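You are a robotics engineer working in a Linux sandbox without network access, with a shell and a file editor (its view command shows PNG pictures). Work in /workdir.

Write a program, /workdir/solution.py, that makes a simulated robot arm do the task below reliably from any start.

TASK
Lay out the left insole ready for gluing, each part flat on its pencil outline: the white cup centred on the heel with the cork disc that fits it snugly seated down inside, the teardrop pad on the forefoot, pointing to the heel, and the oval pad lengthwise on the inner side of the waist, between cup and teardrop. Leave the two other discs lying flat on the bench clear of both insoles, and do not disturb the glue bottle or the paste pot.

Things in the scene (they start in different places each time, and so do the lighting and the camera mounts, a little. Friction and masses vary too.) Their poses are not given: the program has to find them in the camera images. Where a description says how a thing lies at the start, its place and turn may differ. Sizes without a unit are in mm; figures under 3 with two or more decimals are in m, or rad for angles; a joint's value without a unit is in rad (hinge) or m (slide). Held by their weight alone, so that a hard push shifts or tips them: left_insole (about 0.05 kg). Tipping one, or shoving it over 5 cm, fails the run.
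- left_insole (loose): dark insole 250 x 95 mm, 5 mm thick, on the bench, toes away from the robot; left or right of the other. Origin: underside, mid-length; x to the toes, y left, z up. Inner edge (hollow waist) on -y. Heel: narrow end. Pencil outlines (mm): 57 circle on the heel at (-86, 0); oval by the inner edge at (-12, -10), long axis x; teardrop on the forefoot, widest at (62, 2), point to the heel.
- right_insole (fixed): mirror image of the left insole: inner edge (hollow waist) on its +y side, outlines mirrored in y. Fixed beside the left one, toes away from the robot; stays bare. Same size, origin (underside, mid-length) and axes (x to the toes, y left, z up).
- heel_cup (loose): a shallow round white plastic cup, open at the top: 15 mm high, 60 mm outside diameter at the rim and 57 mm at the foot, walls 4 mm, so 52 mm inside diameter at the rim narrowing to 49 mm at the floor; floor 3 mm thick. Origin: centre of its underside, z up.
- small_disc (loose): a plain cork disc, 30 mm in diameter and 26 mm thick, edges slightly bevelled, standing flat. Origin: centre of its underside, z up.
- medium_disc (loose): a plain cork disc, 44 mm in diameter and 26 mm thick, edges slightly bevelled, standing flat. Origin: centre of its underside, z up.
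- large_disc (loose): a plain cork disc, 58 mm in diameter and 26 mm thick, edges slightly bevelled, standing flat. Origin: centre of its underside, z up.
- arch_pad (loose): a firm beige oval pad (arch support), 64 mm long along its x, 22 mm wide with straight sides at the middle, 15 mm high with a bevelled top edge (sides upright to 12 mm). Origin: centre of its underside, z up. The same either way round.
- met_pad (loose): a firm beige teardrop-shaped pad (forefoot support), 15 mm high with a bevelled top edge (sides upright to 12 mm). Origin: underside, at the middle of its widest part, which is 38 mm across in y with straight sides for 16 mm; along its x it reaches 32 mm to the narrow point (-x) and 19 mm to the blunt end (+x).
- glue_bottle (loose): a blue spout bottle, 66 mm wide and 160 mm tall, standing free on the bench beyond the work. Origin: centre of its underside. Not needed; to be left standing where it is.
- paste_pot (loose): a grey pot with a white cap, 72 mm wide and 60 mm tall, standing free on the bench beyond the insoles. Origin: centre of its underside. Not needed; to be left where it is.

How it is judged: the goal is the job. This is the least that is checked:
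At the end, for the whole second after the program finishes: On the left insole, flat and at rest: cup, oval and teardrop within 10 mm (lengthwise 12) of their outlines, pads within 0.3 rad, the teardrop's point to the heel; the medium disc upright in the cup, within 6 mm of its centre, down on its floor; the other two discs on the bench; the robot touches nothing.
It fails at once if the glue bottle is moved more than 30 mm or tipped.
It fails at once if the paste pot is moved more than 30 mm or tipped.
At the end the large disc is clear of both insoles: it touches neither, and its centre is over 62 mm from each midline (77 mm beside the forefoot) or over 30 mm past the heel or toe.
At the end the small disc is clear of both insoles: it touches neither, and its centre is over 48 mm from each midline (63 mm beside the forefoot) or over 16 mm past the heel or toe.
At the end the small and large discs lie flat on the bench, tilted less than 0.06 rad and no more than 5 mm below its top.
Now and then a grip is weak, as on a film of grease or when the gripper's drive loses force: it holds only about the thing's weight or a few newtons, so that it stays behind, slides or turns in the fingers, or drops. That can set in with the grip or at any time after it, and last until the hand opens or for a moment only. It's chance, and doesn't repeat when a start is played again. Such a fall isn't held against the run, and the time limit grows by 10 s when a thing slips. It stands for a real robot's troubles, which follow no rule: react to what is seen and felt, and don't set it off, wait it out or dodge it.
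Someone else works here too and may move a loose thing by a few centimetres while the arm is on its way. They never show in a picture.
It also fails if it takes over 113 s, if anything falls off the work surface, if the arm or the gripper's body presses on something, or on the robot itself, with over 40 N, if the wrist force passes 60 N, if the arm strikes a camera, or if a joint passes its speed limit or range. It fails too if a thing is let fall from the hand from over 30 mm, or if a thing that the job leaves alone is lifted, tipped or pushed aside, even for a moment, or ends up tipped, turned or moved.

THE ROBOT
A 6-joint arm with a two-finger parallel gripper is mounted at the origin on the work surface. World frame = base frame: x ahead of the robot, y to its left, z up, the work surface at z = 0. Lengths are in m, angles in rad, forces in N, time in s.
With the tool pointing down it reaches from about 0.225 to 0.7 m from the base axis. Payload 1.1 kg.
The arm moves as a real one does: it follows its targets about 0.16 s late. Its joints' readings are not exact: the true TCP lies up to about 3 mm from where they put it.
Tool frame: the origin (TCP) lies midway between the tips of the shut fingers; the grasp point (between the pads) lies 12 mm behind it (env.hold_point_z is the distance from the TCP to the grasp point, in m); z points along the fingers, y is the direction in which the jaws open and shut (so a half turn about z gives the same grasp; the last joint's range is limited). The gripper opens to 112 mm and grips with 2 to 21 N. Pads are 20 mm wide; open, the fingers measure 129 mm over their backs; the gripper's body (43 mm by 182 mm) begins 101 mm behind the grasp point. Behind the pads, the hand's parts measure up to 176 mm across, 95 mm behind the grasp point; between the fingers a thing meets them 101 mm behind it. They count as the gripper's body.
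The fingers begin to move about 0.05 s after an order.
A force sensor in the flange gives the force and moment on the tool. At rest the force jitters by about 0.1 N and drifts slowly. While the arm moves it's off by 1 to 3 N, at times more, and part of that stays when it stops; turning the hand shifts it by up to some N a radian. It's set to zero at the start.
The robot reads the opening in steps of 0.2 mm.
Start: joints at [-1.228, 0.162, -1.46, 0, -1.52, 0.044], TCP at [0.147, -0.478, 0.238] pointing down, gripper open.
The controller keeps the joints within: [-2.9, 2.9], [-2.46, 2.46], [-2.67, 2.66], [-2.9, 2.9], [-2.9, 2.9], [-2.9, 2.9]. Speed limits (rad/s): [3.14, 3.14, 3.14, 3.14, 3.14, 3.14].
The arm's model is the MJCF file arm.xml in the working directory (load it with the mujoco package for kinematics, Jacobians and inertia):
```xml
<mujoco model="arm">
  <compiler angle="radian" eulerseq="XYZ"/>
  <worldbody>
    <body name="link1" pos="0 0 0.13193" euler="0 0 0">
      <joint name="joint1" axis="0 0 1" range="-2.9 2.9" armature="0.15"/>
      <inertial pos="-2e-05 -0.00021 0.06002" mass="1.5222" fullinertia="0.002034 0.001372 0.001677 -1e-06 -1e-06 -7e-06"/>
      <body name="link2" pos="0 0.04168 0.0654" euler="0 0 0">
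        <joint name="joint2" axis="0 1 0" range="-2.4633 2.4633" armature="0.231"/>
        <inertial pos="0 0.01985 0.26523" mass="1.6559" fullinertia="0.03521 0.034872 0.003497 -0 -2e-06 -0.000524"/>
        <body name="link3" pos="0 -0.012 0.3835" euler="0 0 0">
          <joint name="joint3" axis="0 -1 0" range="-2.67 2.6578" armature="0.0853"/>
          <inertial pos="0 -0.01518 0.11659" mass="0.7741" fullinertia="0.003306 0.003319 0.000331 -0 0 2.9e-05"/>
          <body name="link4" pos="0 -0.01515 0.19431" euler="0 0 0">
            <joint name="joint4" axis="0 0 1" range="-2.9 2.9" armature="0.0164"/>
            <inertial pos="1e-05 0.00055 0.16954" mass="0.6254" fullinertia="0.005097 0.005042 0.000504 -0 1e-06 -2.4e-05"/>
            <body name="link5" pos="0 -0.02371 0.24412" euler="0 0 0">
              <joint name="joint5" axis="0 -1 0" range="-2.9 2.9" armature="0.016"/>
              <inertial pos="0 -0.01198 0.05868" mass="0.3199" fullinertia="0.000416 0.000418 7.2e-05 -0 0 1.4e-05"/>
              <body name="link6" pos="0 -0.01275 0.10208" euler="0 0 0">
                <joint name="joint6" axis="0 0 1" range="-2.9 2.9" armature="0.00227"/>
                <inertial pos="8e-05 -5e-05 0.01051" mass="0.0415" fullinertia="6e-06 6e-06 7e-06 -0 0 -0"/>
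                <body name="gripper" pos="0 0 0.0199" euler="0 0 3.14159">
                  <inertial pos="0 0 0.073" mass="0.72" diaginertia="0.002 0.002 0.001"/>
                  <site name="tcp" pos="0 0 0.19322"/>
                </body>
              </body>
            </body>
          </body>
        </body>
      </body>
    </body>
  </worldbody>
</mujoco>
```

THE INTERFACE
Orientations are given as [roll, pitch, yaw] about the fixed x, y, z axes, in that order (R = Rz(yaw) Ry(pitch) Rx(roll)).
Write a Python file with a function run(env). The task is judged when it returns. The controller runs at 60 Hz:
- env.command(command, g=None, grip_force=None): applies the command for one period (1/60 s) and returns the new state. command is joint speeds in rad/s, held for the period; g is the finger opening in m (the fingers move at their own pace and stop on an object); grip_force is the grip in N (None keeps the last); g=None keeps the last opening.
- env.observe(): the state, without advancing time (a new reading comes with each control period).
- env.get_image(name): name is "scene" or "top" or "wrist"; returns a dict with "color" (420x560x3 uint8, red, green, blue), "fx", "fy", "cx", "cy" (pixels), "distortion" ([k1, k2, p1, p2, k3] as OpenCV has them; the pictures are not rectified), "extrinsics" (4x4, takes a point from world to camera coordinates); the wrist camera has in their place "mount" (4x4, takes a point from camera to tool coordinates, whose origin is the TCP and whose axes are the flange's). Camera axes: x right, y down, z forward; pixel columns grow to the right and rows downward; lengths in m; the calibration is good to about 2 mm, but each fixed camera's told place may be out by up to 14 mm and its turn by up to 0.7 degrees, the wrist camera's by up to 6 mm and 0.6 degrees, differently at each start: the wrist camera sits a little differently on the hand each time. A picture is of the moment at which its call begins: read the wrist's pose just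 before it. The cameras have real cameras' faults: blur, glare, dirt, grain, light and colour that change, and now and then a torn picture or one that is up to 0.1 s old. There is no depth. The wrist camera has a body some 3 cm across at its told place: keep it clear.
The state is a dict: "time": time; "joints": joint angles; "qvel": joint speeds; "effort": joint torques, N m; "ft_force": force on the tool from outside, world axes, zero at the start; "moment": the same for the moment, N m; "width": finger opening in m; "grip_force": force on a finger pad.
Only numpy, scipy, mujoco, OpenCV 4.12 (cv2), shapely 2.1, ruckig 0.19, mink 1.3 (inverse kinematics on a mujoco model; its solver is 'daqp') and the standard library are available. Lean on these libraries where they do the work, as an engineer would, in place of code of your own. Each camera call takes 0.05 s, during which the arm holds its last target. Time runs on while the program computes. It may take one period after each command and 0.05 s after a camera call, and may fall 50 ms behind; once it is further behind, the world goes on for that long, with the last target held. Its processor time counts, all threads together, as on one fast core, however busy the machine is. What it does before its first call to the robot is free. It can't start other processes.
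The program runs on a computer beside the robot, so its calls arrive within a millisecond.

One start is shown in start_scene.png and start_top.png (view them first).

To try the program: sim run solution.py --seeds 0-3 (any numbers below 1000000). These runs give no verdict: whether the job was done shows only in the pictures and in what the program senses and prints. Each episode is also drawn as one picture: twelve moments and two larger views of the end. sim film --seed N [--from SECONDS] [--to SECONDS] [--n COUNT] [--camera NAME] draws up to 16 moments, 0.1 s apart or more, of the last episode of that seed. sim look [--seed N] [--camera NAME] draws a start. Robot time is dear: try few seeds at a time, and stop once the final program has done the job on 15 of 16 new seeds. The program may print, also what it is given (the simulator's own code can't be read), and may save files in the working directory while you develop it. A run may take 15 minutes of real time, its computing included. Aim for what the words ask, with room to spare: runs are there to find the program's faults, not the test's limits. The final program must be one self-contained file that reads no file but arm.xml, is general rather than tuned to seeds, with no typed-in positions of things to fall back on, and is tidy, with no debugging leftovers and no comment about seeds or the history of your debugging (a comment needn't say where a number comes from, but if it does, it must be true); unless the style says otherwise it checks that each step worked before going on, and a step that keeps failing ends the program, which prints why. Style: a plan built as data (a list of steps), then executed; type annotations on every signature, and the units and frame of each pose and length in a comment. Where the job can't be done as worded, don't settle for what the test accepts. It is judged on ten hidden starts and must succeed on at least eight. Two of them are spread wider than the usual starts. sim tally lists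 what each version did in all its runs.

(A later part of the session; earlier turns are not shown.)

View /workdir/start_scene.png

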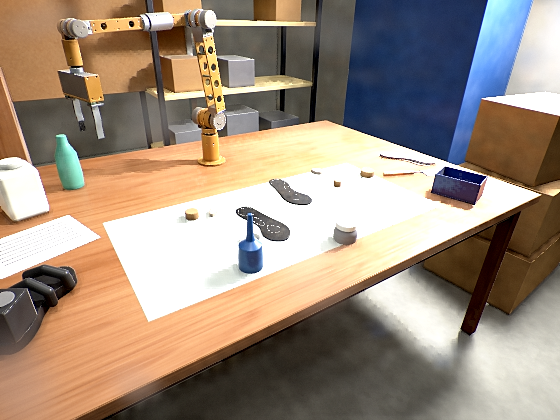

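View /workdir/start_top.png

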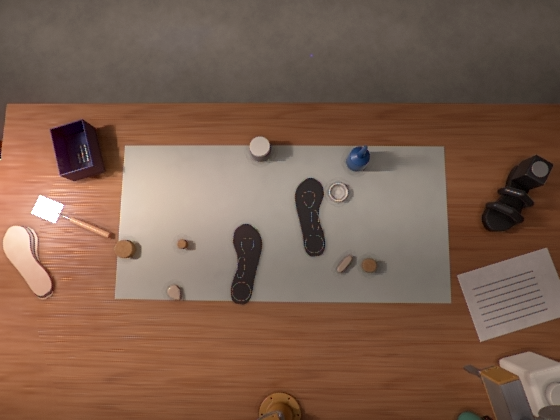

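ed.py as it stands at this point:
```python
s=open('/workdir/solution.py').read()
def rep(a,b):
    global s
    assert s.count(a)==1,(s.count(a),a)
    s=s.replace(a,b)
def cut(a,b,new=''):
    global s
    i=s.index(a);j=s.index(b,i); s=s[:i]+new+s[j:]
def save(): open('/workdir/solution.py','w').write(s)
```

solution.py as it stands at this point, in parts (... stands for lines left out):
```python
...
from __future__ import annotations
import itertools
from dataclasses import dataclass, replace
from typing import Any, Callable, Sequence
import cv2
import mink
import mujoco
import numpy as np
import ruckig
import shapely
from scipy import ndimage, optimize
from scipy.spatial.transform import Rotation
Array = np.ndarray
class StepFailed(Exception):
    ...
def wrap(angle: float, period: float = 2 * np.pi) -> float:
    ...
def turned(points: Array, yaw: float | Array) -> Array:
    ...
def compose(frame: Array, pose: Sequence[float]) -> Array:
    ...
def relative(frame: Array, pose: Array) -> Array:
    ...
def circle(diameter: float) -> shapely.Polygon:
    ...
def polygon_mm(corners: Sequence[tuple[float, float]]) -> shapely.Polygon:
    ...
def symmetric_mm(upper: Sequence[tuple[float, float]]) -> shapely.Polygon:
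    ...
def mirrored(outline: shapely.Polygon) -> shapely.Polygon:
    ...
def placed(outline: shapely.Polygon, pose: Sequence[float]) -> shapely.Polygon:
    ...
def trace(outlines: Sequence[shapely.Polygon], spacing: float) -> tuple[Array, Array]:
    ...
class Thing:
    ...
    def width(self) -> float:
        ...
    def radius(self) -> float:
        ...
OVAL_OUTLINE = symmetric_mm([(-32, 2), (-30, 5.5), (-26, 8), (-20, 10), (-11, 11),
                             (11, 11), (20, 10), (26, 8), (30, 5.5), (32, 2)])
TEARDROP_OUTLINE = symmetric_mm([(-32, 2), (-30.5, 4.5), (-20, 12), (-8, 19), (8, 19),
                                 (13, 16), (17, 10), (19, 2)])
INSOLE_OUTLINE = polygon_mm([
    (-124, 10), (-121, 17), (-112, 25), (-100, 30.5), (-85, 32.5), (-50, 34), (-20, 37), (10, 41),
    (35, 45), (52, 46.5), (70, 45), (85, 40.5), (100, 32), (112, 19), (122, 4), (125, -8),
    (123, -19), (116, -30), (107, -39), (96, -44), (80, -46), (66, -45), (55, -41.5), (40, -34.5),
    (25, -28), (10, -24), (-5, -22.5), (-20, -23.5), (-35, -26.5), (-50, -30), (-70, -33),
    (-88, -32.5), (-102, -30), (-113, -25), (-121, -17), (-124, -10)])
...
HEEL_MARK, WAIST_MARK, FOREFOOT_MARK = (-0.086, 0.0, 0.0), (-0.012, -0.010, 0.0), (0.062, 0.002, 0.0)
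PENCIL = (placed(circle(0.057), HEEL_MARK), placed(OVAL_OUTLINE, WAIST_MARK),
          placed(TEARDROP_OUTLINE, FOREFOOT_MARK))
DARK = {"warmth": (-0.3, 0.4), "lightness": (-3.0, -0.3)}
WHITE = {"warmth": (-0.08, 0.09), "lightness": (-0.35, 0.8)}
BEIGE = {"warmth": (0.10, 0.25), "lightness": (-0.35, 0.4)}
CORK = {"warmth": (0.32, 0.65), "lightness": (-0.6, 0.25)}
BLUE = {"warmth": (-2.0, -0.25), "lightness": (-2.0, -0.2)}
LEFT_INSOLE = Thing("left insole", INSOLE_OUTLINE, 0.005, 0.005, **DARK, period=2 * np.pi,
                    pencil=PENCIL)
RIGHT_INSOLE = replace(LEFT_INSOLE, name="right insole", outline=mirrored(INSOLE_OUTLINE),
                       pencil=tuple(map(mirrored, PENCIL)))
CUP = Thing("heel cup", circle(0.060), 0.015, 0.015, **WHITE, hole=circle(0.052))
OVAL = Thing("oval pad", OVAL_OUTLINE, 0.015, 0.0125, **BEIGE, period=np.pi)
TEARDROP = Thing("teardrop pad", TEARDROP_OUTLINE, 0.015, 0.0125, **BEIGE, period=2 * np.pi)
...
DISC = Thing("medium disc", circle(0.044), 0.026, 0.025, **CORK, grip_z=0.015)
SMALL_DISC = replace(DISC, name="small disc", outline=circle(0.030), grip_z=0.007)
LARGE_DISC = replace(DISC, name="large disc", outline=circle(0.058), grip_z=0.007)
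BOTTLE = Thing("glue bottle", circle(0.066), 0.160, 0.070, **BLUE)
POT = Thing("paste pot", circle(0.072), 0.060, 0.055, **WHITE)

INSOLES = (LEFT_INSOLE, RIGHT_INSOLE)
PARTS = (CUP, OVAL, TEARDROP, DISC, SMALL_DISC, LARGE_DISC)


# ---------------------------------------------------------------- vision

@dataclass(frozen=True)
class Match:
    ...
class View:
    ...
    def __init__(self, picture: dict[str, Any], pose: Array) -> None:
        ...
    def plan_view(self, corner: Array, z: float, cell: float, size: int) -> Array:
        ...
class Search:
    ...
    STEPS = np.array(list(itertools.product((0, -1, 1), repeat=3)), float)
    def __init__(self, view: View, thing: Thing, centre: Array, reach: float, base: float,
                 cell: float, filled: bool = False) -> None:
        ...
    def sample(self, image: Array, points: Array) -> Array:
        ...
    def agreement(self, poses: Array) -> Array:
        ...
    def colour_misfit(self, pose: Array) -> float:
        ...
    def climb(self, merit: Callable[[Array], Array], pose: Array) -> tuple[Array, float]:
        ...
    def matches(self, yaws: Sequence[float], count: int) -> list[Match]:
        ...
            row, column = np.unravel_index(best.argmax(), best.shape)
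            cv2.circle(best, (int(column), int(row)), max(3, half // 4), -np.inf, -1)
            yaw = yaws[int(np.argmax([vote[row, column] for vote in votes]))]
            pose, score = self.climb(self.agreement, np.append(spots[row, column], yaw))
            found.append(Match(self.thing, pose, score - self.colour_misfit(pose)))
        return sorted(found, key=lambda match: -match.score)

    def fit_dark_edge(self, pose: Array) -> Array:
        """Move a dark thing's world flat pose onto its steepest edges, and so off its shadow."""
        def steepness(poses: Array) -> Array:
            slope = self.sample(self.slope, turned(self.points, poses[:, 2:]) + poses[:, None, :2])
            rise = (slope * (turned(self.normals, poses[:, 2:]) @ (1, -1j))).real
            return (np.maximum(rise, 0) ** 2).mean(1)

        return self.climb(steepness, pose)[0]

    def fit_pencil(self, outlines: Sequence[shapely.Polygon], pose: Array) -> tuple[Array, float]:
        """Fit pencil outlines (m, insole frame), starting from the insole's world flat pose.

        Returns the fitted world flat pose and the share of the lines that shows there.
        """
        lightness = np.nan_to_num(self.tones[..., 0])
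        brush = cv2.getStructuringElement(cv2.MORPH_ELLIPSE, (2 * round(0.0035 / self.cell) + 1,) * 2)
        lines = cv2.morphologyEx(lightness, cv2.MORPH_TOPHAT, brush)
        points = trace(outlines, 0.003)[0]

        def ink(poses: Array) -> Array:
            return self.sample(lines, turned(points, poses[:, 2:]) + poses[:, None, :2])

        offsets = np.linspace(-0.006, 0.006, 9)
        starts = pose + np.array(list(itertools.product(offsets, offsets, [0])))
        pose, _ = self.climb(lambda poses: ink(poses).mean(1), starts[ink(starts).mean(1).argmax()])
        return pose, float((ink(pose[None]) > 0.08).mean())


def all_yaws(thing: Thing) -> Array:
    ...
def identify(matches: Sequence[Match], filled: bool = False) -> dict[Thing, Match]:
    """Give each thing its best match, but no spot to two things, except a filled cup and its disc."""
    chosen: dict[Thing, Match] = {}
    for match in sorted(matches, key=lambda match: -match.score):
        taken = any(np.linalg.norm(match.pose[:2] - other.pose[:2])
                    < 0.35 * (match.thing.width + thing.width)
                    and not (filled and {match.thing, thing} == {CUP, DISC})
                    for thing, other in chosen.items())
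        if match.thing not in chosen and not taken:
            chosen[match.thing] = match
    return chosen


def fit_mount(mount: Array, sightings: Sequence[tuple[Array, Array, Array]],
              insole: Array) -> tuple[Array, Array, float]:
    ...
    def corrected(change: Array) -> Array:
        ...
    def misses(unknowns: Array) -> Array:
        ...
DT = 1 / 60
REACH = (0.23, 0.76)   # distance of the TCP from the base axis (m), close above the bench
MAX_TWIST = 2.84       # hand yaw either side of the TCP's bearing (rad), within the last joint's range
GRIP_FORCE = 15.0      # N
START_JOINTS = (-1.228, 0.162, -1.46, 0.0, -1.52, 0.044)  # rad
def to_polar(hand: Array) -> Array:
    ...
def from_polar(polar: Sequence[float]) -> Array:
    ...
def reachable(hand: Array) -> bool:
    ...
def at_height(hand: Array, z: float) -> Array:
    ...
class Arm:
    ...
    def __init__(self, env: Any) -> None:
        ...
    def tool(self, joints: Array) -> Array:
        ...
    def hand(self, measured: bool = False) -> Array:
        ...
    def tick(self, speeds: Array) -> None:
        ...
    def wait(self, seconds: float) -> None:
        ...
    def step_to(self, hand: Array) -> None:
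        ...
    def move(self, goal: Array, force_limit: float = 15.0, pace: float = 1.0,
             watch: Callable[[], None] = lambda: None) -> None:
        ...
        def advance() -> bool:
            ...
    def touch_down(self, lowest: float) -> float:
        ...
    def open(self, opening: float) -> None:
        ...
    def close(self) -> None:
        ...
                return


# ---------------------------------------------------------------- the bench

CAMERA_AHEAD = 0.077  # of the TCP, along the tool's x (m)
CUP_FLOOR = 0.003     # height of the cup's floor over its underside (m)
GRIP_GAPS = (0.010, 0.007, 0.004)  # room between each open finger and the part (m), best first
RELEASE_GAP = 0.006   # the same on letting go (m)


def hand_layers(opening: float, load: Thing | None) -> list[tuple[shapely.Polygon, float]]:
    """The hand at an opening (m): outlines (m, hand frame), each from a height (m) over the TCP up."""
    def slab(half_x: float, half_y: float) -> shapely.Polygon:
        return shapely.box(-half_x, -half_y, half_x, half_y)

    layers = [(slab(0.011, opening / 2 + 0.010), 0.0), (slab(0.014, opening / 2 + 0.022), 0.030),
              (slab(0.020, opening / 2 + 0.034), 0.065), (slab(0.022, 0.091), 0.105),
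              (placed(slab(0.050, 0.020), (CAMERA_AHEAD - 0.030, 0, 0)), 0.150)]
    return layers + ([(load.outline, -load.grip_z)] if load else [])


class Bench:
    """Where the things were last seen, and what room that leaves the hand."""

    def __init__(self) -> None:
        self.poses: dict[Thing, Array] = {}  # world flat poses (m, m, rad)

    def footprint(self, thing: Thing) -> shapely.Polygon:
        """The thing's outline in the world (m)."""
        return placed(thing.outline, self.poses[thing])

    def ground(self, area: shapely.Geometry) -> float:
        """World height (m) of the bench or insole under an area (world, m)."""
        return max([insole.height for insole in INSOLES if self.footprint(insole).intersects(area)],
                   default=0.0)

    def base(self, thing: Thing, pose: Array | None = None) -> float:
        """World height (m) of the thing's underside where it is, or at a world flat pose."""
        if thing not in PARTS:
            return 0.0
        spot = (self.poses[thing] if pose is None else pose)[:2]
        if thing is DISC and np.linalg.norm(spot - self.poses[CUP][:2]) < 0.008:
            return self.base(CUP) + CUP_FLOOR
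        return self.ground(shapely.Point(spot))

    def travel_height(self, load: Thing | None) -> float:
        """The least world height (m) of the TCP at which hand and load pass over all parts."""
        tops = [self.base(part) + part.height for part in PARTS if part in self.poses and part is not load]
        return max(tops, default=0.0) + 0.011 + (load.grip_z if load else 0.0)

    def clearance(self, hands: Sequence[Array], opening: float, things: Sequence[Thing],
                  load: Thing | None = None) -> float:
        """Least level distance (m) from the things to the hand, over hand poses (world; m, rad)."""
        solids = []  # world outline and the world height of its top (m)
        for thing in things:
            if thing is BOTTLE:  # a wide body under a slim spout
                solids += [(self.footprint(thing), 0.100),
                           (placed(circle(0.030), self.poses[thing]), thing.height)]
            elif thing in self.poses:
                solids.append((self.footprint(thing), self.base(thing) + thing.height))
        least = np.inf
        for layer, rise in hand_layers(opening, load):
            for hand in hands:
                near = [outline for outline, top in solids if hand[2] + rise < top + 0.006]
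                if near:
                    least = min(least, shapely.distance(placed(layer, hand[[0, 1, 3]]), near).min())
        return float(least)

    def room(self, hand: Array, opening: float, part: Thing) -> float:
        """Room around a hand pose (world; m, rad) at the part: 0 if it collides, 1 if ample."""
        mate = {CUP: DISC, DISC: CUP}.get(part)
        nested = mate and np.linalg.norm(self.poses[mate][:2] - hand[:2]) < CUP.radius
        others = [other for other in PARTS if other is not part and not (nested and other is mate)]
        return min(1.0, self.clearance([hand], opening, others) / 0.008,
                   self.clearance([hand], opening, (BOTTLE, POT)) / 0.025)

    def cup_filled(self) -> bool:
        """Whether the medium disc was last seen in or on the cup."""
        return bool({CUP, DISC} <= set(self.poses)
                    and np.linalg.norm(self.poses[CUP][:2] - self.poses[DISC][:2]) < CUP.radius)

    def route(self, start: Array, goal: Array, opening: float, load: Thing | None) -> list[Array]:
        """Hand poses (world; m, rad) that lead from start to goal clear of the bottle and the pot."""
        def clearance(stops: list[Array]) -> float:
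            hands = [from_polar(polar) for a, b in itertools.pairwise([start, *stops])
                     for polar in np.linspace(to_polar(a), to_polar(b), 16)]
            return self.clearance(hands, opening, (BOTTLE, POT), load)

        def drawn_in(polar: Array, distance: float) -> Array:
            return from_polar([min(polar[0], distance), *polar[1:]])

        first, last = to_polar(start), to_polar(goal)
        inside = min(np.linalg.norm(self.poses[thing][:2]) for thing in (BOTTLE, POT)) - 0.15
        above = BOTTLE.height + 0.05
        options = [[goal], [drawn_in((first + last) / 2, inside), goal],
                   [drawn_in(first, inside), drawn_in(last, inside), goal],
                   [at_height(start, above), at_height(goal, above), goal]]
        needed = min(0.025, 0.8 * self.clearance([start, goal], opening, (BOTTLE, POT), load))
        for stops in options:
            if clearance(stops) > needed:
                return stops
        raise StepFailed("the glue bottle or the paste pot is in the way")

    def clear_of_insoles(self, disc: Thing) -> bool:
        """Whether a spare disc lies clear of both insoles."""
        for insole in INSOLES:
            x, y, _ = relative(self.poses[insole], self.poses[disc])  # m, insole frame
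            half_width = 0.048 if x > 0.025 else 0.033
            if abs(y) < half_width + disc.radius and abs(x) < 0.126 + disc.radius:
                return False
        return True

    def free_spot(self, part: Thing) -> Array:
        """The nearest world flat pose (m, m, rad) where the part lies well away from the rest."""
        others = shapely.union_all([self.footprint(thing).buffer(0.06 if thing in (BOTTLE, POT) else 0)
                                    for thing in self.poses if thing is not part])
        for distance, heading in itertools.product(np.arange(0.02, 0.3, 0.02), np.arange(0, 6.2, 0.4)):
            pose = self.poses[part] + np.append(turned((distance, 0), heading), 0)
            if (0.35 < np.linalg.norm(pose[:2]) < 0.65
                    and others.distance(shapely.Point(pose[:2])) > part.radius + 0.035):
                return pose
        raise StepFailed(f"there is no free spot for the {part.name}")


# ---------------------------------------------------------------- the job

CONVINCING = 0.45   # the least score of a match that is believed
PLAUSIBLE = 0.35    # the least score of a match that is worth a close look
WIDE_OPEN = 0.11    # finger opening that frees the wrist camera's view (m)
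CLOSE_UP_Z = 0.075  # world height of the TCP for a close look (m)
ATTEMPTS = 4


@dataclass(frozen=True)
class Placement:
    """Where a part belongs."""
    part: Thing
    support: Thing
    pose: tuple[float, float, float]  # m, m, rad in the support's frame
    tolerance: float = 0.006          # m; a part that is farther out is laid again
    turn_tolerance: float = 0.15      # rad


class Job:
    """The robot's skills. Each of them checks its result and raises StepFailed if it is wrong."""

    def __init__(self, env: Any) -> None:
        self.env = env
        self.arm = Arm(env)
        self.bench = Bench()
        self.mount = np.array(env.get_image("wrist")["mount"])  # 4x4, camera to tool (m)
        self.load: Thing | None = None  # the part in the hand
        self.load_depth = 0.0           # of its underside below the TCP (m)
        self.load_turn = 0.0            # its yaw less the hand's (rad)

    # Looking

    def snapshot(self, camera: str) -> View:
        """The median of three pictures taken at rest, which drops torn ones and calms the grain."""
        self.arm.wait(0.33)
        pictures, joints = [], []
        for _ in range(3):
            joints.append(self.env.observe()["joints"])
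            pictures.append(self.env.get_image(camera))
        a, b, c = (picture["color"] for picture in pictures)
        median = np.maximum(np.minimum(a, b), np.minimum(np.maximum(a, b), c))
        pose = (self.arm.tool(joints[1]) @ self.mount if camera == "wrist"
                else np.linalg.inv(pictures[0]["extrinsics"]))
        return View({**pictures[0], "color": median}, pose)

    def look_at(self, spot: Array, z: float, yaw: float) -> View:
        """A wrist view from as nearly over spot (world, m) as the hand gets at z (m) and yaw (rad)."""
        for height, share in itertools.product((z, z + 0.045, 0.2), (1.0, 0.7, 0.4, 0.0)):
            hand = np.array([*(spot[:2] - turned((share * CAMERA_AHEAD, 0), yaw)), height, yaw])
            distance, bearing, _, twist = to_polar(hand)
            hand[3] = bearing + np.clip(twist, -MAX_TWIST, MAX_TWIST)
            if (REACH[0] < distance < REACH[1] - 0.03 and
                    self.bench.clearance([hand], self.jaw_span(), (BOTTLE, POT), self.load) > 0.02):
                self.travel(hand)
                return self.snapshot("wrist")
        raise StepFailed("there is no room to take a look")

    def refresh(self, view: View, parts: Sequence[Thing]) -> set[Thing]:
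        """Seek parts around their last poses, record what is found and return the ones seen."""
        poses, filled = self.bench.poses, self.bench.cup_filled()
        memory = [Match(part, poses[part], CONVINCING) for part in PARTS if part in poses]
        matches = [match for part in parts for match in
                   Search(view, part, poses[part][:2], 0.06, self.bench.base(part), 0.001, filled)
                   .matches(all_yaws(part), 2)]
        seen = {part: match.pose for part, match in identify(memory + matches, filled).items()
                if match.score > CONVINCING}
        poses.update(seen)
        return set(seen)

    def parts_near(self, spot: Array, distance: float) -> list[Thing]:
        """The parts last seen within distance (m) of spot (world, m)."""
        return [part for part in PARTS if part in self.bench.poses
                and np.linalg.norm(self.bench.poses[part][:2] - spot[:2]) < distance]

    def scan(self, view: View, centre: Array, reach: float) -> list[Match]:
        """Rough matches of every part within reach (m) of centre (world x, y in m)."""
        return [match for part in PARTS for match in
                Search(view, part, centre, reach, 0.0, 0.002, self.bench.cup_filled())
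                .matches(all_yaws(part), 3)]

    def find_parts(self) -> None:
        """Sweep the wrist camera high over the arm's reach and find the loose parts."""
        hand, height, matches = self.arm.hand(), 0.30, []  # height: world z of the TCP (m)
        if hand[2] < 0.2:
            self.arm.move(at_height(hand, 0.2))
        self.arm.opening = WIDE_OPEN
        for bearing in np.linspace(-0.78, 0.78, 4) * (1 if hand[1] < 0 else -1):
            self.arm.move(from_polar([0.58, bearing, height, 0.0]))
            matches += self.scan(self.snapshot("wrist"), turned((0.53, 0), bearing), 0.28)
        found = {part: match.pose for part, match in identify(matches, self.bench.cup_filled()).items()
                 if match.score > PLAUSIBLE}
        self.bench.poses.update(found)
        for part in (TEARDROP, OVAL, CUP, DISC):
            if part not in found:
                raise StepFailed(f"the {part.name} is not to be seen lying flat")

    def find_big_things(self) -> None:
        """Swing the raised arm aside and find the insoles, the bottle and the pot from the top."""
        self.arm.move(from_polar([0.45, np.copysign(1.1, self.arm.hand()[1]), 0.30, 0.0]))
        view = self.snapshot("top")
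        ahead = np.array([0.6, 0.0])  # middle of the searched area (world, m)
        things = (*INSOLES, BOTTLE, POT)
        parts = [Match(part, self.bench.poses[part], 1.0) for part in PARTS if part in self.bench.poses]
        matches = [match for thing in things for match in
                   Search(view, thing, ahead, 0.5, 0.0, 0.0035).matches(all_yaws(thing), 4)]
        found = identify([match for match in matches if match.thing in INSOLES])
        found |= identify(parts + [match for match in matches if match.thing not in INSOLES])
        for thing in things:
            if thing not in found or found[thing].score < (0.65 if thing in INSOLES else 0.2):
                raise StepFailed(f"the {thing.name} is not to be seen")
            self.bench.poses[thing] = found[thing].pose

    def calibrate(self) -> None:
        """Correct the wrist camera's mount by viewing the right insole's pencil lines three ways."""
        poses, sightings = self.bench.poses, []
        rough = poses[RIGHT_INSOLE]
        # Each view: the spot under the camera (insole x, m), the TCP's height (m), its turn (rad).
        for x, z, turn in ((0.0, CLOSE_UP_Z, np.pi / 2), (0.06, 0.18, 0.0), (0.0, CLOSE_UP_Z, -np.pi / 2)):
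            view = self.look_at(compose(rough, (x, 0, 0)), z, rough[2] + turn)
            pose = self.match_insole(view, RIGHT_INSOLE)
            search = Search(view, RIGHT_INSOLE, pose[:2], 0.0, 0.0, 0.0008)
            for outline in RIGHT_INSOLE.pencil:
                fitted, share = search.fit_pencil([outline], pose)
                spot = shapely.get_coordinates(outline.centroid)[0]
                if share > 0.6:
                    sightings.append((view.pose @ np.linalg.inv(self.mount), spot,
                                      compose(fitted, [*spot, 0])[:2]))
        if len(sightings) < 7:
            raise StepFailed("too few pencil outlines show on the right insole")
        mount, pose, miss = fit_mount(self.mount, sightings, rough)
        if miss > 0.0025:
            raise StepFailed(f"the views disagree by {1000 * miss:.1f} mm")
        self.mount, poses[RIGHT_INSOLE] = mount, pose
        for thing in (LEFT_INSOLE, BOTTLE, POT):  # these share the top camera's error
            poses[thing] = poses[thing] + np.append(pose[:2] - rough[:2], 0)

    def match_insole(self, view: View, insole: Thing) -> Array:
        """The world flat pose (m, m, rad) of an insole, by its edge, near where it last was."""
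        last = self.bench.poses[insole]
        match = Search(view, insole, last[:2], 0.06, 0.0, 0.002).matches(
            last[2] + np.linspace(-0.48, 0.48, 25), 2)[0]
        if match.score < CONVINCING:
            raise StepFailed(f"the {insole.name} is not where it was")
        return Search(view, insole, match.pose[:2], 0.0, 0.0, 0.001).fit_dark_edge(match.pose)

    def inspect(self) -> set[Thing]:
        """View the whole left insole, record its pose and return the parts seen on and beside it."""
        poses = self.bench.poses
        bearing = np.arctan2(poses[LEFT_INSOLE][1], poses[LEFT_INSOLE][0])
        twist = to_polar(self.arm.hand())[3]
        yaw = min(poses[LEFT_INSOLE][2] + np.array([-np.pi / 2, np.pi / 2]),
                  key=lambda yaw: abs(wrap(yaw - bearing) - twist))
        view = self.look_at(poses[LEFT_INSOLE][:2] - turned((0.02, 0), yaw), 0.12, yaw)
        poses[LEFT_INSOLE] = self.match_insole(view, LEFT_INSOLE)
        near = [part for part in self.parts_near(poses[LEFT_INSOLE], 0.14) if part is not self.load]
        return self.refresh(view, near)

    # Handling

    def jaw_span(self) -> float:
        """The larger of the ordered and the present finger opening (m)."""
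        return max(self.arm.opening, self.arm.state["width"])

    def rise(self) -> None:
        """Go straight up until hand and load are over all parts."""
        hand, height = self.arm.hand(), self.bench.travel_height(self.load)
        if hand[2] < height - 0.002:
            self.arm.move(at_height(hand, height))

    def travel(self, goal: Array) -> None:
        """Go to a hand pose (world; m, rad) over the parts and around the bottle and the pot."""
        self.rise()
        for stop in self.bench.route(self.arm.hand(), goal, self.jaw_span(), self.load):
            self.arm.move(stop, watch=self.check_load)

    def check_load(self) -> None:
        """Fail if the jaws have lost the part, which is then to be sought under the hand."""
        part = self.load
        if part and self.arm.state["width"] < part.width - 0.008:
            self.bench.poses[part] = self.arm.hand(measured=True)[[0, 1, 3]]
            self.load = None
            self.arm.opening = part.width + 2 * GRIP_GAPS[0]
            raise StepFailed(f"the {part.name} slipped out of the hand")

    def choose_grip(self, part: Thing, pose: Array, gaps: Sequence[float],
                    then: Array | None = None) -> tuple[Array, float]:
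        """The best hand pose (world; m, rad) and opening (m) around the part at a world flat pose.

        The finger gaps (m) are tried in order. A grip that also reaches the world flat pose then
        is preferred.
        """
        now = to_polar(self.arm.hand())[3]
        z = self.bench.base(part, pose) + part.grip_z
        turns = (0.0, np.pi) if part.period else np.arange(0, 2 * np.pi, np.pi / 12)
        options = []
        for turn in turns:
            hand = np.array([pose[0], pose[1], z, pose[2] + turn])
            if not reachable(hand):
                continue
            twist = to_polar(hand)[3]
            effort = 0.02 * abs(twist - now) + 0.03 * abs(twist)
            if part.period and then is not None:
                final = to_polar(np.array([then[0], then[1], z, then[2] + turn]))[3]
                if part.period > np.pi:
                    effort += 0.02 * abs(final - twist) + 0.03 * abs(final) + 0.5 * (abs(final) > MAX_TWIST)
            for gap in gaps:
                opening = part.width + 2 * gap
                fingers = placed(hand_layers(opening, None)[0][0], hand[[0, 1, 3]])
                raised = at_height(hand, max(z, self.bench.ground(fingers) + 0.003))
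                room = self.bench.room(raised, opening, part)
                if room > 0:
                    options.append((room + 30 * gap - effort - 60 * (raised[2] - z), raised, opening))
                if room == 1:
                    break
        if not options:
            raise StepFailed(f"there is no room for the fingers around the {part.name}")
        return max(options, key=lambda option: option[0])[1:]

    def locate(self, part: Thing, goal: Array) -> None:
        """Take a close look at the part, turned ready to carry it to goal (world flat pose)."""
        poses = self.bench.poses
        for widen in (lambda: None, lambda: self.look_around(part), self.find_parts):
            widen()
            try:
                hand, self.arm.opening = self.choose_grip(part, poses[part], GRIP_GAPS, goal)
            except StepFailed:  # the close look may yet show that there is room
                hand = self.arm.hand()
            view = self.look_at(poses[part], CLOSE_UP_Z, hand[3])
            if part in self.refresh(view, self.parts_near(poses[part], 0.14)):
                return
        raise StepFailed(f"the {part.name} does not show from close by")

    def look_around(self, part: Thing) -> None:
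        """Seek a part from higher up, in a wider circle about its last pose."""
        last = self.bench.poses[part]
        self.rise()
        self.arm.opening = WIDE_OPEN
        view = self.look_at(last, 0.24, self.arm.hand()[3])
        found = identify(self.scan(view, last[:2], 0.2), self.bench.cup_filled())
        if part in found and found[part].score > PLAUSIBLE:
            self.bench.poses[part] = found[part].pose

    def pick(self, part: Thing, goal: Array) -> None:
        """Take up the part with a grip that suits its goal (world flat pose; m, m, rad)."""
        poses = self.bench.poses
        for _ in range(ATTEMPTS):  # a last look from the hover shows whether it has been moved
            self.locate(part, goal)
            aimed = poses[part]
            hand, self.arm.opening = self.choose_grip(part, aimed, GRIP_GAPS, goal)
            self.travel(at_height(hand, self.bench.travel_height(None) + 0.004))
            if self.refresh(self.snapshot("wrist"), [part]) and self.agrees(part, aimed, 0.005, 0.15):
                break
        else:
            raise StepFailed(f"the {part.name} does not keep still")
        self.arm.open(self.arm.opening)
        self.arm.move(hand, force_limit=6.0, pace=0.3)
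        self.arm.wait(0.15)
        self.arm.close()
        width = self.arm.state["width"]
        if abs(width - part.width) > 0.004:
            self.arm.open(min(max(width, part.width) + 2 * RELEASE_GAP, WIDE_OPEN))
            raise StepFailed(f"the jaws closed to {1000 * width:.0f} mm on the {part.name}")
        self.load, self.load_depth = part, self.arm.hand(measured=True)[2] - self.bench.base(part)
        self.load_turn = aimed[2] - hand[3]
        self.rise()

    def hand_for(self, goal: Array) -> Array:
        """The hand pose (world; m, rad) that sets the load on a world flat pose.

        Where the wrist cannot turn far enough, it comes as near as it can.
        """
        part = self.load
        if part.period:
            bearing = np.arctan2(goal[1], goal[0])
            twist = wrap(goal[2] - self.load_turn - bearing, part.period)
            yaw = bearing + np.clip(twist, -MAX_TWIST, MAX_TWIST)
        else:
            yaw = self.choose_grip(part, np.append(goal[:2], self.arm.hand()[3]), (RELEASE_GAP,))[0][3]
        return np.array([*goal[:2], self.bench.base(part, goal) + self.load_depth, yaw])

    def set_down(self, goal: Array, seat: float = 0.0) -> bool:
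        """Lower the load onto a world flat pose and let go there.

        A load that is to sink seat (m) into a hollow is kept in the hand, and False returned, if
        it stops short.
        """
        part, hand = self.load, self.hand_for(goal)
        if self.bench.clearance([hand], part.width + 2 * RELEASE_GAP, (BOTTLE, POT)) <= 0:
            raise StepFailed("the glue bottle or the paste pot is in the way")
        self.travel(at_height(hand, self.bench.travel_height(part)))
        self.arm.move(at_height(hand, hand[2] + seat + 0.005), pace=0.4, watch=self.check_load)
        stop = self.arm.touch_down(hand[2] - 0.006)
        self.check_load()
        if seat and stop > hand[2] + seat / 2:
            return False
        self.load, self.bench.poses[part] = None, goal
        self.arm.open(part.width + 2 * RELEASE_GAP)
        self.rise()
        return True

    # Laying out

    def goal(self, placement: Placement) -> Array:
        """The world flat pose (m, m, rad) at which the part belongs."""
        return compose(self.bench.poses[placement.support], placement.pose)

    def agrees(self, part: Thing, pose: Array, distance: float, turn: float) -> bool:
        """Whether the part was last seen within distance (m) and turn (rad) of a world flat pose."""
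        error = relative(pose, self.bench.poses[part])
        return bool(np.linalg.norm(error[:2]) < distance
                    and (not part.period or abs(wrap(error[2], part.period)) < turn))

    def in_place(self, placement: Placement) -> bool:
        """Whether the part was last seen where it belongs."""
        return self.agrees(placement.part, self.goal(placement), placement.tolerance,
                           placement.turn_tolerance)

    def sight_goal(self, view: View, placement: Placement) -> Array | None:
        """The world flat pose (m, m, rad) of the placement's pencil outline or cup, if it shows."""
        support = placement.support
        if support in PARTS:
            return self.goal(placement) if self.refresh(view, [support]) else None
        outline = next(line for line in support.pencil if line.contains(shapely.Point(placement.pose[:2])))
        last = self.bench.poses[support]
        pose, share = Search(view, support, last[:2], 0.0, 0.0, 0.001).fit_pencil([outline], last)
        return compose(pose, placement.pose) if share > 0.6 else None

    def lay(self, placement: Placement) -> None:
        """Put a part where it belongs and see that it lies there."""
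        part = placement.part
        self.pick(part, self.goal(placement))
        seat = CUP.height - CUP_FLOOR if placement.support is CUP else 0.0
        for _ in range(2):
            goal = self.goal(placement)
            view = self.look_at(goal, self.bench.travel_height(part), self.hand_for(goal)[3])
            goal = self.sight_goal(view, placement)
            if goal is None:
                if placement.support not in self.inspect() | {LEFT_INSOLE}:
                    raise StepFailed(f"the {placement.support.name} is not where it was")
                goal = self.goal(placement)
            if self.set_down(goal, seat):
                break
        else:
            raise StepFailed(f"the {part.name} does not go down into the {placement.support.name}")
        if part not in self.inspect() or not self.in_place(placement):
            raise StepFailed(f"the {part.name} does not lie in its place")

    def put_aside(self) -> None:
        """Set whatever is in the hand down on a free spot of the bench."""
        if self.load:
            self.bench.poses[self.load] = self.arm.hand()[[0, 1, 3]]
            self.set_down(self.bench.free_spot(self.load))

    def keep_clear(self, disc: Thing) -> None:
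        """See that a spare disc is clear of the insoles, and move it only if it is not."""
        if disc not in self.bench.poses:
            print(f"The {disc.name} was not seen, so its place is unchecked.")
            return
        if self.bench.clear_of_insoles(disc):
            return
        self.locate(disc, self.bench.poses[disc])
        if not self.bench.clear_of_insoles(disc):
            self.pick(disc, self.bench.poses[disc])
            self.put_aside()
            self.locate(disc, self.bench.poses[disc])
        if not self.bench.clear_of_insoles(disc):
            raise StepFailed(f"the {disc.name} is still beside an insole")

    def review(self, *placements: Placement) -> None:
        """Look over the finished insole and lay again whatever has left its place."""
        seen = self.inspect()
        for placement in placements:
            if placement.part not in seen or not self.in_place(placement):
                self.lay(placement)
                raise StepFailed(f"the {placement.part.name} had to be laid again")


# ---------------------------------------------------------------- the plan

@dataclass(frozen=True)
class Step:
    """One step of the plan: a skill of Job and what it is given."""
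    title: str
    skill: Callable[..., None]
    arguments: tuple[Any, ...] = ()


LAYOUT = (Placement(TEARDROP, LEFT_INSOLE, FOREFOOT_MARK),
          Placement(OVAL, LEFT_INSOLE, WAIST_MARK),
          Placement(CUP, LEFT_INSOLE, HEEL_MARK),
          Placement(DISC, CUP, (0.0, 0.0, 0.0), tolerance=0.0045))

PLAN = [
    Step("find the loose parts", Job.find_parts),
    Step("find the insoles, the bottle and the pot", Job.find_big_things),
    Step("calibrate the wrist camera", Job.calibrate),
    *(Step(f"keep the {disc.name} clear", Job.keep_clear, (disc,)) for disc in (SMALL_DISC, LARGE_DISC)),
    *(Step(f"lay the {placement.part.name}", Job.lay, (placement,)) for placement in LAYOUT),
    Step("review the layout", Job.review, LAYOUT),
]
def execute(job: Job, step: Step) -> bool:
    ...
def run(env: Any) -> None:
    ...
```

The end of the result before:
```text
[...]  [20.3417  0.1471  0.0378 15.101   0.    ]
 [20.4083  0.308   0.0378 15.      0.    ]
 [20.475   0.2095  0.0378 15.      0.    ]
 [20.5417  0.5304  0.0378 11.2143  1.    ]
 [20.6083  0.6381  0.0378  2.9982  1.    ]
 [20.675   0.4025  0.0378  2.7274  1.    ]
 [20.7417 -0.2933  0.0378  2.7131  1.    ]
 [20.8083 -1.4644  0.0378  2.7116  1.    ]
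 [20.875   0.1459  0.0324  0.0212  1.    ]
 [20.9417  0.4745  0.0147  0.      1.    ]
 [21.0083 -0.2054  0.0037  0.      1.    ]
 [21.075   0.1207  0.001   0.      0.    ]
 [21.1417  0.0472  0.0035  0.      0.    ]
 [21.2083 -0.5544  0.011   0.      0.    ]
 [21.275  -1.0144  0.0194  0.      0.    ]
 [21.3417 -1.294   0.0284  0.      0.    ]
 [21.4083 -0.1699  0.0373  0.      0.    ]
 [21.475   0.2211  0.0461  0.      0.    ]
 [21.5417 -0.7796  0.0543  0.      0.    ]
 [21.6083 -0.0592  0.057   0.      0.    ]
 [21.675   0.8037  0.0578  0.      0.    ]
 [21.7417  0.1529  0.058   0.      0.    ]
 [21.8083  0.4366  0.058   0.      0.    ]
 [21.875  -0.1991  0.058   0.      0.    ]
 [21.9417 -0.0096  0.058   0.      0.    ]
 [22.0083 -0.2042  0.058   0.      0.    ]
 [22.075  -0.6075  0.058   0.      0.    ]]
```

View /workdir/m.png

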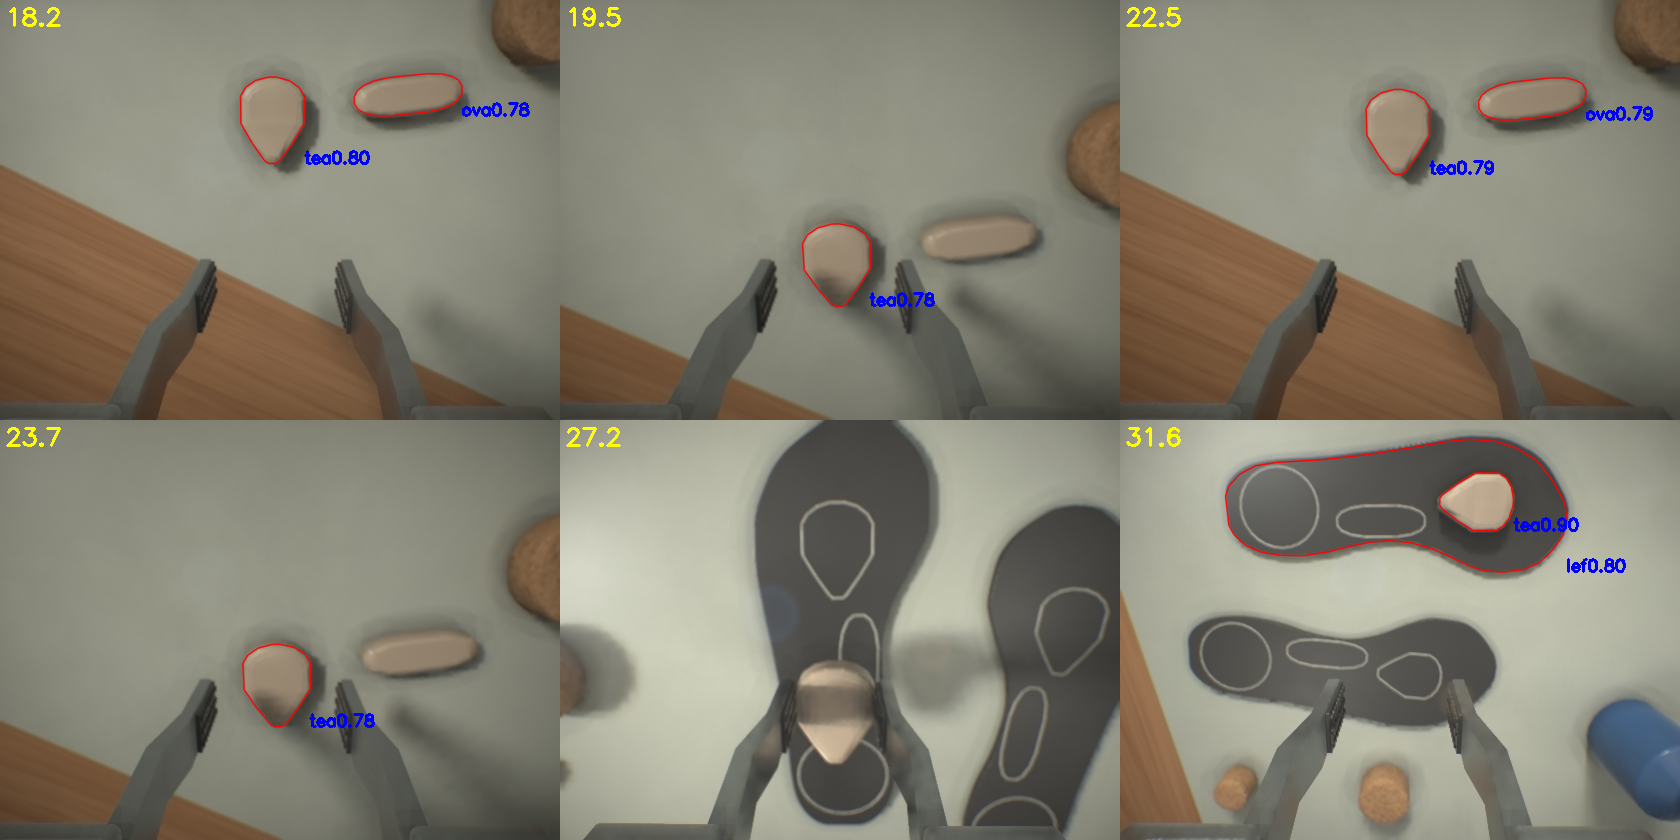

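```bash
cd /workdir; python - <<'E'
from ed import *
cut('    def fit_dark_edge','    def fit_pencil')
rep("Search(view, insole, match.pose[:2], 0.0, 0.0, 0.001).fit_dark_edge(match.pose)","match.pose")
rep('''        poses[LEFT_INSOLE] = self.match_insole(view, LEFT_INSOLE)
        near = [part for part in self.parts_near(poses[LEFT_INSOLE], 0.14) if part is not self.load]
        return self.refresh(view, near)
''','''        # The edge is blurred by the insole's shadow, so it only tells whether the insole has moved.
        by_edge = self.match_insole(view, LEFT_INSOLE)
        if not self.agrees(LEFT_INSOLE, by_edge, 0.0045, 0.035):
            poses[LEFT_INSOLE] = by_edge
        near = [part for part in self.parts_near(by_edge, 0.14) if part is not self.load]
        seen = self.refresh(view, near)
        bare = [line for line in LEFT_INSOLE.pencil
                if not any(placed(line, by_edge).intersects(self.bench.footprint(part)) for part in near)]
        if len(bare) > 1:
            by_pencil, share = Search(view, LEFT_INSOLE, by_edge[:2], 0.0, 0.0, 0.001).fit_pencil(bare, by_edge)
            if share > PENCIL_SHARE:
                poses[LEFT_INSOLE] = by_pencil
        return seen
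''')
import ed
ed.s=ed.s.replace("share > 0.6","share > PENCIL_SHARE")
rep("WIDE_OPEN = 0.11 ","PENCIL_SHARE = 0.6  # the least share of a pencil outline that must show\nWIDE_OPEN = 0.11 ")
rep('''        self.load, self.bench.poses[part] = None, goal
''','''        if stop < hand[2] - 0.0025:  # the part has slid up: free the fingertips before they spread
            self.arm.move(at_height(hand, stop + 0.002))
            self.arm.wait(0.2)
        self.load, self.bench.poses[part] = None, goal
''')
rep("np.linalg.norm(spot - self.poses[CUP][:2]) < 0.008","np.linalg.norm(spot - self.poses[CUP][:2]) < NESTING")
rep("hand[:2]) < CUP.radius","hand[:2]) < NESTING")
rep("[:2]) < CUP.radius)","[:2]) < NESTING)")
rep("GRIP_GAPS = (","NESTING = 0.045       # a disc this near the cup's centre lies in the cup or leans on it (m)\nGRIP_GAPS = (")
rep('''disc: Thing) -> bool:
        """Whether a spare disc lies clear of both insoles."""''','''disc: Thing, margin: float = 0.0) -> bool:
        """Whether a spare disc lies clear of both insoles, by a margin (m)."""''')
rep("if abs(y) < half_width + disc.radius and abs(x) < 0.126 + disc.radius:","if max(abs(y) - half_width, abs(x) - 0.126) < disc.radius + margin:")
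rep('''disc: Thing) -> None:
        """See that a spare disc is clear of the insoles, and move it only if it is not."""''','''disc: Thing, doubt: float) -> None:
        """See that a spare disc is clear of the insoles, and move it only if it is not.

        The disc may by now be up to doubt (m) from its recorded pose.
        """''')
rep("        if self.bench.clear_of_insoles(disc):\n            return","        if self.bench.clear_of_insoles(disc, doubt):\n            return")
rep('''    *(Step(f"keep the {disc.name} clear", Job.keep_clear, (disc,)) for disc in (SMALL_DISC, LARGE_DISC)),
''','''    *(Step(f"clear the {disc.name} away", Job.keep_clear, (disc, 0.0)) for disc in SPARES),
''')
rep('''    Step("review''','''    *(Step(f"check the {disc.name}", Job.keep_clear, (disc, 0.04)) for disc in SPARES),
    Step("review''')
rep("PARTS = (CUP, OVAL, TEARDROP, DISC, SMALL_DISC, LARGE_DISC)","SPARES = (SMALL_DISC, LARGE_DISC)\nPARTS = (CUP, OVAL, TEARDROP, DISC, *SPARES)")
# a filled cup carries its disc along
rep('''        self.load_turn = aimed[2] - hand[3]
''','''        self.load_turn = aimed[2] - hand[3]
        self.rider = DISC if part is CUP and self.bench.cup_filled() else None
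''')
rep('''        self.load_turn = 0.0 ''','''        self.rider: Thing | None = None  # the disc, when it is carried inside the cup
        self.load_turn = 0.0 ''')
rep('''        self.load: Thing | None = None  # the part in the hand
        self.load_depth = 0.0           # of its underside below the TCP (m)
        self.rider: Thing | None = None  # the disc, when it is carried inside the cup
        self.load_turn = 0.0            # its yaw less the hand's (rad)
''','''        self.load: Thing | None = None   # the part in the hand
        self.load_depth = 0.0            # of its underside below the TCP (m)
        self.load_turn = 0.0             # its yaw less the hand's (rad)
        self.rider: Thing | None = None  # the disc, when it is carried inside the cup
''')
rep("        self.load, self.bench.poses[part] = None, goal\n","        self.unload(goal)\n")
rep('''            self.bench.poses[part] = self.arm.hand(measured=True)[[0, 1, 3]]
            self.load = None
''','''            self.unload(self.arm.hand(measured=True)[[0, 1, 3]])
''')
rep('''    def check_load''','''    def unload(self, pose: Array) -> None:
        """Record that the load has left the hand at a world flat pose (m, m, rad)."""
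        self.bench.poses.update({part: pose for part in (self.load, self.rider) if part})
        self.load = self.rider = None

    def check_load''')
save()
E
cat > t7.py <<'E'
from solution import *
import pickle,dv
out=[]
for f,c in (('17784325',(-10.7,.9)),('17774802',(-7.4,2.1)),('17776612',(12.8,-15.5))):
  L=pickle.load(open(f'data/r_{f}.pkl','rb')); b=[m[1] for m in L[4]['ms'] if m[0]==BOTTLE.name][0][:2]+np.array(c)/1e3
  for d in L[5:]:
    uv=dv.proj(d,np.array([*b,.1]))
    if 0<uv[0]<600 and -20<uv[1]<440 and np.linalg.norm(np.linalg.inv(d['extrinsics'])[:2,3]-b)<.25:
      I=d['color'].copy()
      for r,z in ((.033,0),(.033,.1),(.015,.11),(.015,.16)):
        a=np.linspace(0,6.28,40); cv2.polylines(I,[np.int32(dv.proj(d,np.c_[b[0]+r*np.cos(a),b[1]+r*np.sin(a),a*0+z]))],True,(255,0,0))
      out.append(I)
S=cv2.resize(cv2.imread('start_scene.png')[205:280,200:300,::-1],(560,420),interpolation=cv2.INTER_CUBIC)
cv2.imwrite('m.png',np.hstack([out[0],out[-1],S])[...,::-1])
E
python t7.py; cat solution.py dbg_tail.py > dev.py; sim run dev.py --seeds 10,11,16,21,34,39 > o.txt; grep -v 'refresh\|sight_goal\|close' o.txt | cut -c1-170 | sed 's/, \[.*$//'
```

View /workdir/m.png

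```text
seed 10: ran (66.35 s, 4.5 s of it while the program computed)
  peaks (forces smoothed over 0.04 s; joint_speed as a share of its limit): {'wrist_N': 3.72, 'joint_speed': 0.74}
  printed:
      16.2 mount 9 [ 2.7948  4.9801 -2.4598] [-0.0941  0.0604  0.1282] (0.4 0.7 0.01) miss 0.09
    Could not lay the teardrop pad at 21 s: the teardrop pad slipped out of the hand.
      29.2 touch_down ('dz 0.1', 15.0
      31.3 inspect [('tear', '(-0.3 0.4 -0.03)')]
      39.4 touch_down ('dz -0.1', 15.0
      41.6 inspect [('tear', '(-0.2 0.5 -0.03)'), ('oval', '(-0.1 0.2 3.13)')]
      49.8 touch_down ('dz -0.1', 15.0
      51.8 inspect [('tear', '(-0.3 0.5 -0.03)'), ('oval', '(-0.1 0.1 -0.01)'), ('heel', '(0.4 0.4 0.12)')]
      62.0 touch_down ('dz -0.3', 15.0
      64.0 inspect [('tear', '(-0.3 0.4 -0.03)'), ('oval', '(0.1 0.1 3.13)'), ('heel', '(0.7 0.1 0.12)'), ('medi', '(1.7 0.7 0.00)')]
      64.7 inspect [('tear', '(-0.4 0.3 -0.03)'), ('oval', '(-0.0 0.2 -3.14)'), ('heel', '(0.7 0.1 0.12)'), ('medi', '(1.7 0.7 0.00)')]
    The left insole is laid out.
    LOG data/r_18141573.pkl
seed 11: ran (61.68 s, 4.47 s of it while the program computed)
  peaks (forces smoothed over 0.04 s; joint_speed as a share of its limit): {'wrist_N': 5.08, 'joint_speed': 0.73}
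  printed:
      16.6 mount 9 [ 4.0062  0.0904 -1.6343] [0.4515 0.1337 0.2837] (16.7 3.5 0.01) miss 0.14
      25.2 touch_down ('dz -0.0', 15.0
      27.4 inspect [('tear', '(0.0 0.8 -0.02)')]
      35.4 touch_down ('dz 5.2', 15.0
      37.5 inspect [('tear', '(-0.0 0.8 -0.03)'), ('oval', '(0.3 0.8 3.14)')]
      45.6 touch_down ('dz -0.1', 15.0
      47.6 inspect [('tear', '(0.2 0.7 -0.03)'), ('oval', '(0.4 0.7 3.14)'), ('heel', '(0.2 0.3 0.17)')]
      57.4 touch_down ('dz -0.1', 15.0
      59.2 inspect [('tear', '(0.1 0.9 -0.02)'), ('oval', '(0.3 0.8 3.14)'), ('heel', '(0.0 -0.2 0.17)'), ('medi', '(1.5 1.0 0.00)')]
      60.0 inspect [('tear', '(0.0 0.8 -0.02)'), ('oval', '(0.3 0.8 3.14)'), ('heel', '(0.0 0.0 0.17)'), ('medi', '(1.7 0.8 0.00)')]
    The left insole is laid out.
    LOG data/r_18136266.pkl
seed 16: ran (63.49 s, 4.33 s of it while the program computed)
  peaks (forces smoothed over 0.04 s; joint_speed as a share of its limit): {'wrist_N': 5.89, 'joint_speed': 0.76}; upsets: ['heel_cup was moved 20 mm at 12.4 s']
  printed:
      16.2 mount 9 [2.2713 1.8308 3.5534] [0.1169 0.2021 0.1314] (9.3 13.8 0.01) miss 0.17
      25.9 touch_down ('dz -0.1', 15.0
      28.1 inspect [('tear', '(-0.1 0.1 -0.01)')]
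      37.4 touch_down ('dz -0.2', 15.0
      39.5 inspect [('tear', '(0.1 0.3 -0.01)'), ('oval', '(-0.1 -0.0 -0.01)')]
      47.8 touch_down ('dz -0.0', 15.0
      49.9 inspect [('tear', '(0.1 0.2 -0.01)'), ('oval', '(0.1 0.2 -0.01)'), ('heel', '(0.5 0.7 0.05)')]
      59.1 touch_down ('dz -0.1', 15.0
      61.1 inspect [('tear', '(-0.0 0.1 -0.01)'), ('oval', '(0.0 0.3 0.00)'), ('heel', '(-0.3 0.4 0.05)'), ('medi', '(2.0 -0.0 0.00)')]
      61.8 inspect [('tear', '(0.2 0.1 -0.01)'), ('oval', '(-0.0 0.3 0.00)'), ('heel', '(-0.3 0.4 0.05)'), ('medi', '(2.2 -0.0 0.00)')]
    The left insole is laid out.
    LOG data/r_18132215.pkl
seed 21: ran (62.78 s, 4.31 s of it while the program computed)
  peaks (forces smoothed over 0.04 s; joint_speed as a share of its limit): {'wrist_N': 5.43, 'joint_speed': 0.74}
  printed:
      16.7 mount 9 [-2.3722  1.6611  2.0495] [ 0.3762 -0.0022  0.2246] (-11.2 -7.4 0.01) miss 0.25
      25.5 touch_down ('dz -0.0', 15.0
      27.7 inspect [('tear', '(-0.3 0.1 -0.02)')]
      36.0 touch_down ('dz -0.2', 15.0
      38.2 inspect [('tear', '(-0.4 0.1 -0.02)'), ('oval', '(0.1 0.3 3.13)')]
      47.0 touch_down ('dz -0.2', 15.0
      49.1 inspect [('tear', '(-0.2 0.3 -0.01)'), ('oval', '(0.0 0.2 3.13)'), ('heel', '(0.9 0.4 0.14)')]
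      58.3 touch_down ('dz -0.3', 15.0
      60.4 inspect [('tear', '(-0.3 0.2 -0.02)'), ('oval', '(0.2 0.2 3.13)'), ('heel', '(0.4 0.1 0.14)'), ('medi', '(1.5 0.3 0.00)')]
      61.1 inspect [('tear', '(-0.3 0.1 -0.02)'), ('oval', '(0.2 0.1 3.13)'), ('heel', '(0.7 0.1 0.14)'), ('medi', '(1.5 0.3 0.00)')]
    The left insole is laid out.
    LOG data/r_18130909.pkl
seed 34: ran (61.84 s, 4.17 s of it while the program computed)
  peaks (forces smoothed over 0.04 s; joint_speed as a share of its limit): {'wrist_N': 4.75, 'joint_speed': 0.74}
  printed:
      16.0 mount 9 [3.3087 3.9986 1.1833] [ 0.3021 -0.0116  0.321 ] (4.7 12.5 -0.00) miss 0.17
      25.4 touch_down ('dz -0.1', 15.0
      27.5 inspect [('tear', '(-0.1 0.4 0.01)')]
      35.8 touch_down ('dz -0.1', 15.0
      38.0 inspect [('tear', '(-0.2 0.3 -0.00)'), ('oval', '(0.2 0.4 -0.00)')]
      46.5 touch_down ('dz -0.3', 15.0
      48.6 inspect [('tear', '(-0.3 0.5 0.00)'), ('oval', '(0.4 0.3 -0.00)'), ('heel', '(0.8 0.6 -0.06)')]
      57.4 touch_down ('dz -0.1', 15.0
      59.5 inspect [('tear', '(-0.4 0.5 0.00)'), ('oval', '(0.4 0.3 -0.00)'), ('heel', '(0.8 0.6 -0.06)'), ('medi', '(1.2 0.3 0.00)')]
      60.2 inspect [('tear', '(-0.2 0.4 0.00)'), ('oval', '(0.3 0.5 -0.00)'), ('heel', '(0.8 0.6 -0.06)'), ('medi', '(1.0 0.3 0.00)')]
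    The left insole is laid out.
    LOG data/r_18202144.pkl
seed 39: ran (61.34 s, 4.03 s of it while the program computed)
  peaks (forces smoothed over 0.04 s; joint_speed as a share of its limit): {'wrist_N': 4.36, 'joint_speed': 0.74}
  printed:
      15.8 mount 9 [-2.8856 -0.9087  0.4717] [0.1066 0.2007 0.0927] (-1.3 6.7 0.01) miss 0.16
      23.7 touch_down ('dz 0.1', 15.0
      25.9 inspect [('tear', '(-0.6 0.3 -0.01)')]
      34.7 touch_down ('dz -0.1', 15.0
      36.9 inspect [('tear', '(-0.4 0.5 -0.00)'), ('oval', '(0.7 0.2 -0.00)')]
      45.3 touch_down ('dz 0.0', 15.0
      47.4 inspect [('tear', '(-0.4 0.4 -0.01)'), ('oval', '(0.6 0.1 0.01)'), ('heel', '(0.6 0.2 0.06)')]
      56.9 touch_down ('dz -0.3', 15.0
      59.0 inspect [('tear', '(-0.5 0.3 -0.02)'), ('oval', '(0.8 0.3 -0.00)'), ('heel', '(0.6 -0.0 0.06)'), ('medi', '(1.5 0.7 0.00)')]
      59.7 inspect [('tear', '(-0.3 0.3 -0.02)'), ('oval', '(0.8 0.3 0.01)'), ('heel', '(0.6 -0.0 0.06)'), ('medi', '(1.5 0.5 0.00)')]
    The left insole is laid out.
    LOG data/r_18205744.pkl
seed 10 drawn, picture: /workdir/pics/film_26_10.png
seed 11 drawn, picture: /workdir/pics/film_26_11.png
seed 16 drawn, picture: /workdir/pics/film_26_16.png
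seed 21 drawn, picture: /workdir/pics/film_26_21.png
seed 34 drawn, picture: /workdir/pics/film_26_34.png
seed 39 drawn, picture: /workdir/pics/film_26_39.png
6 run
```

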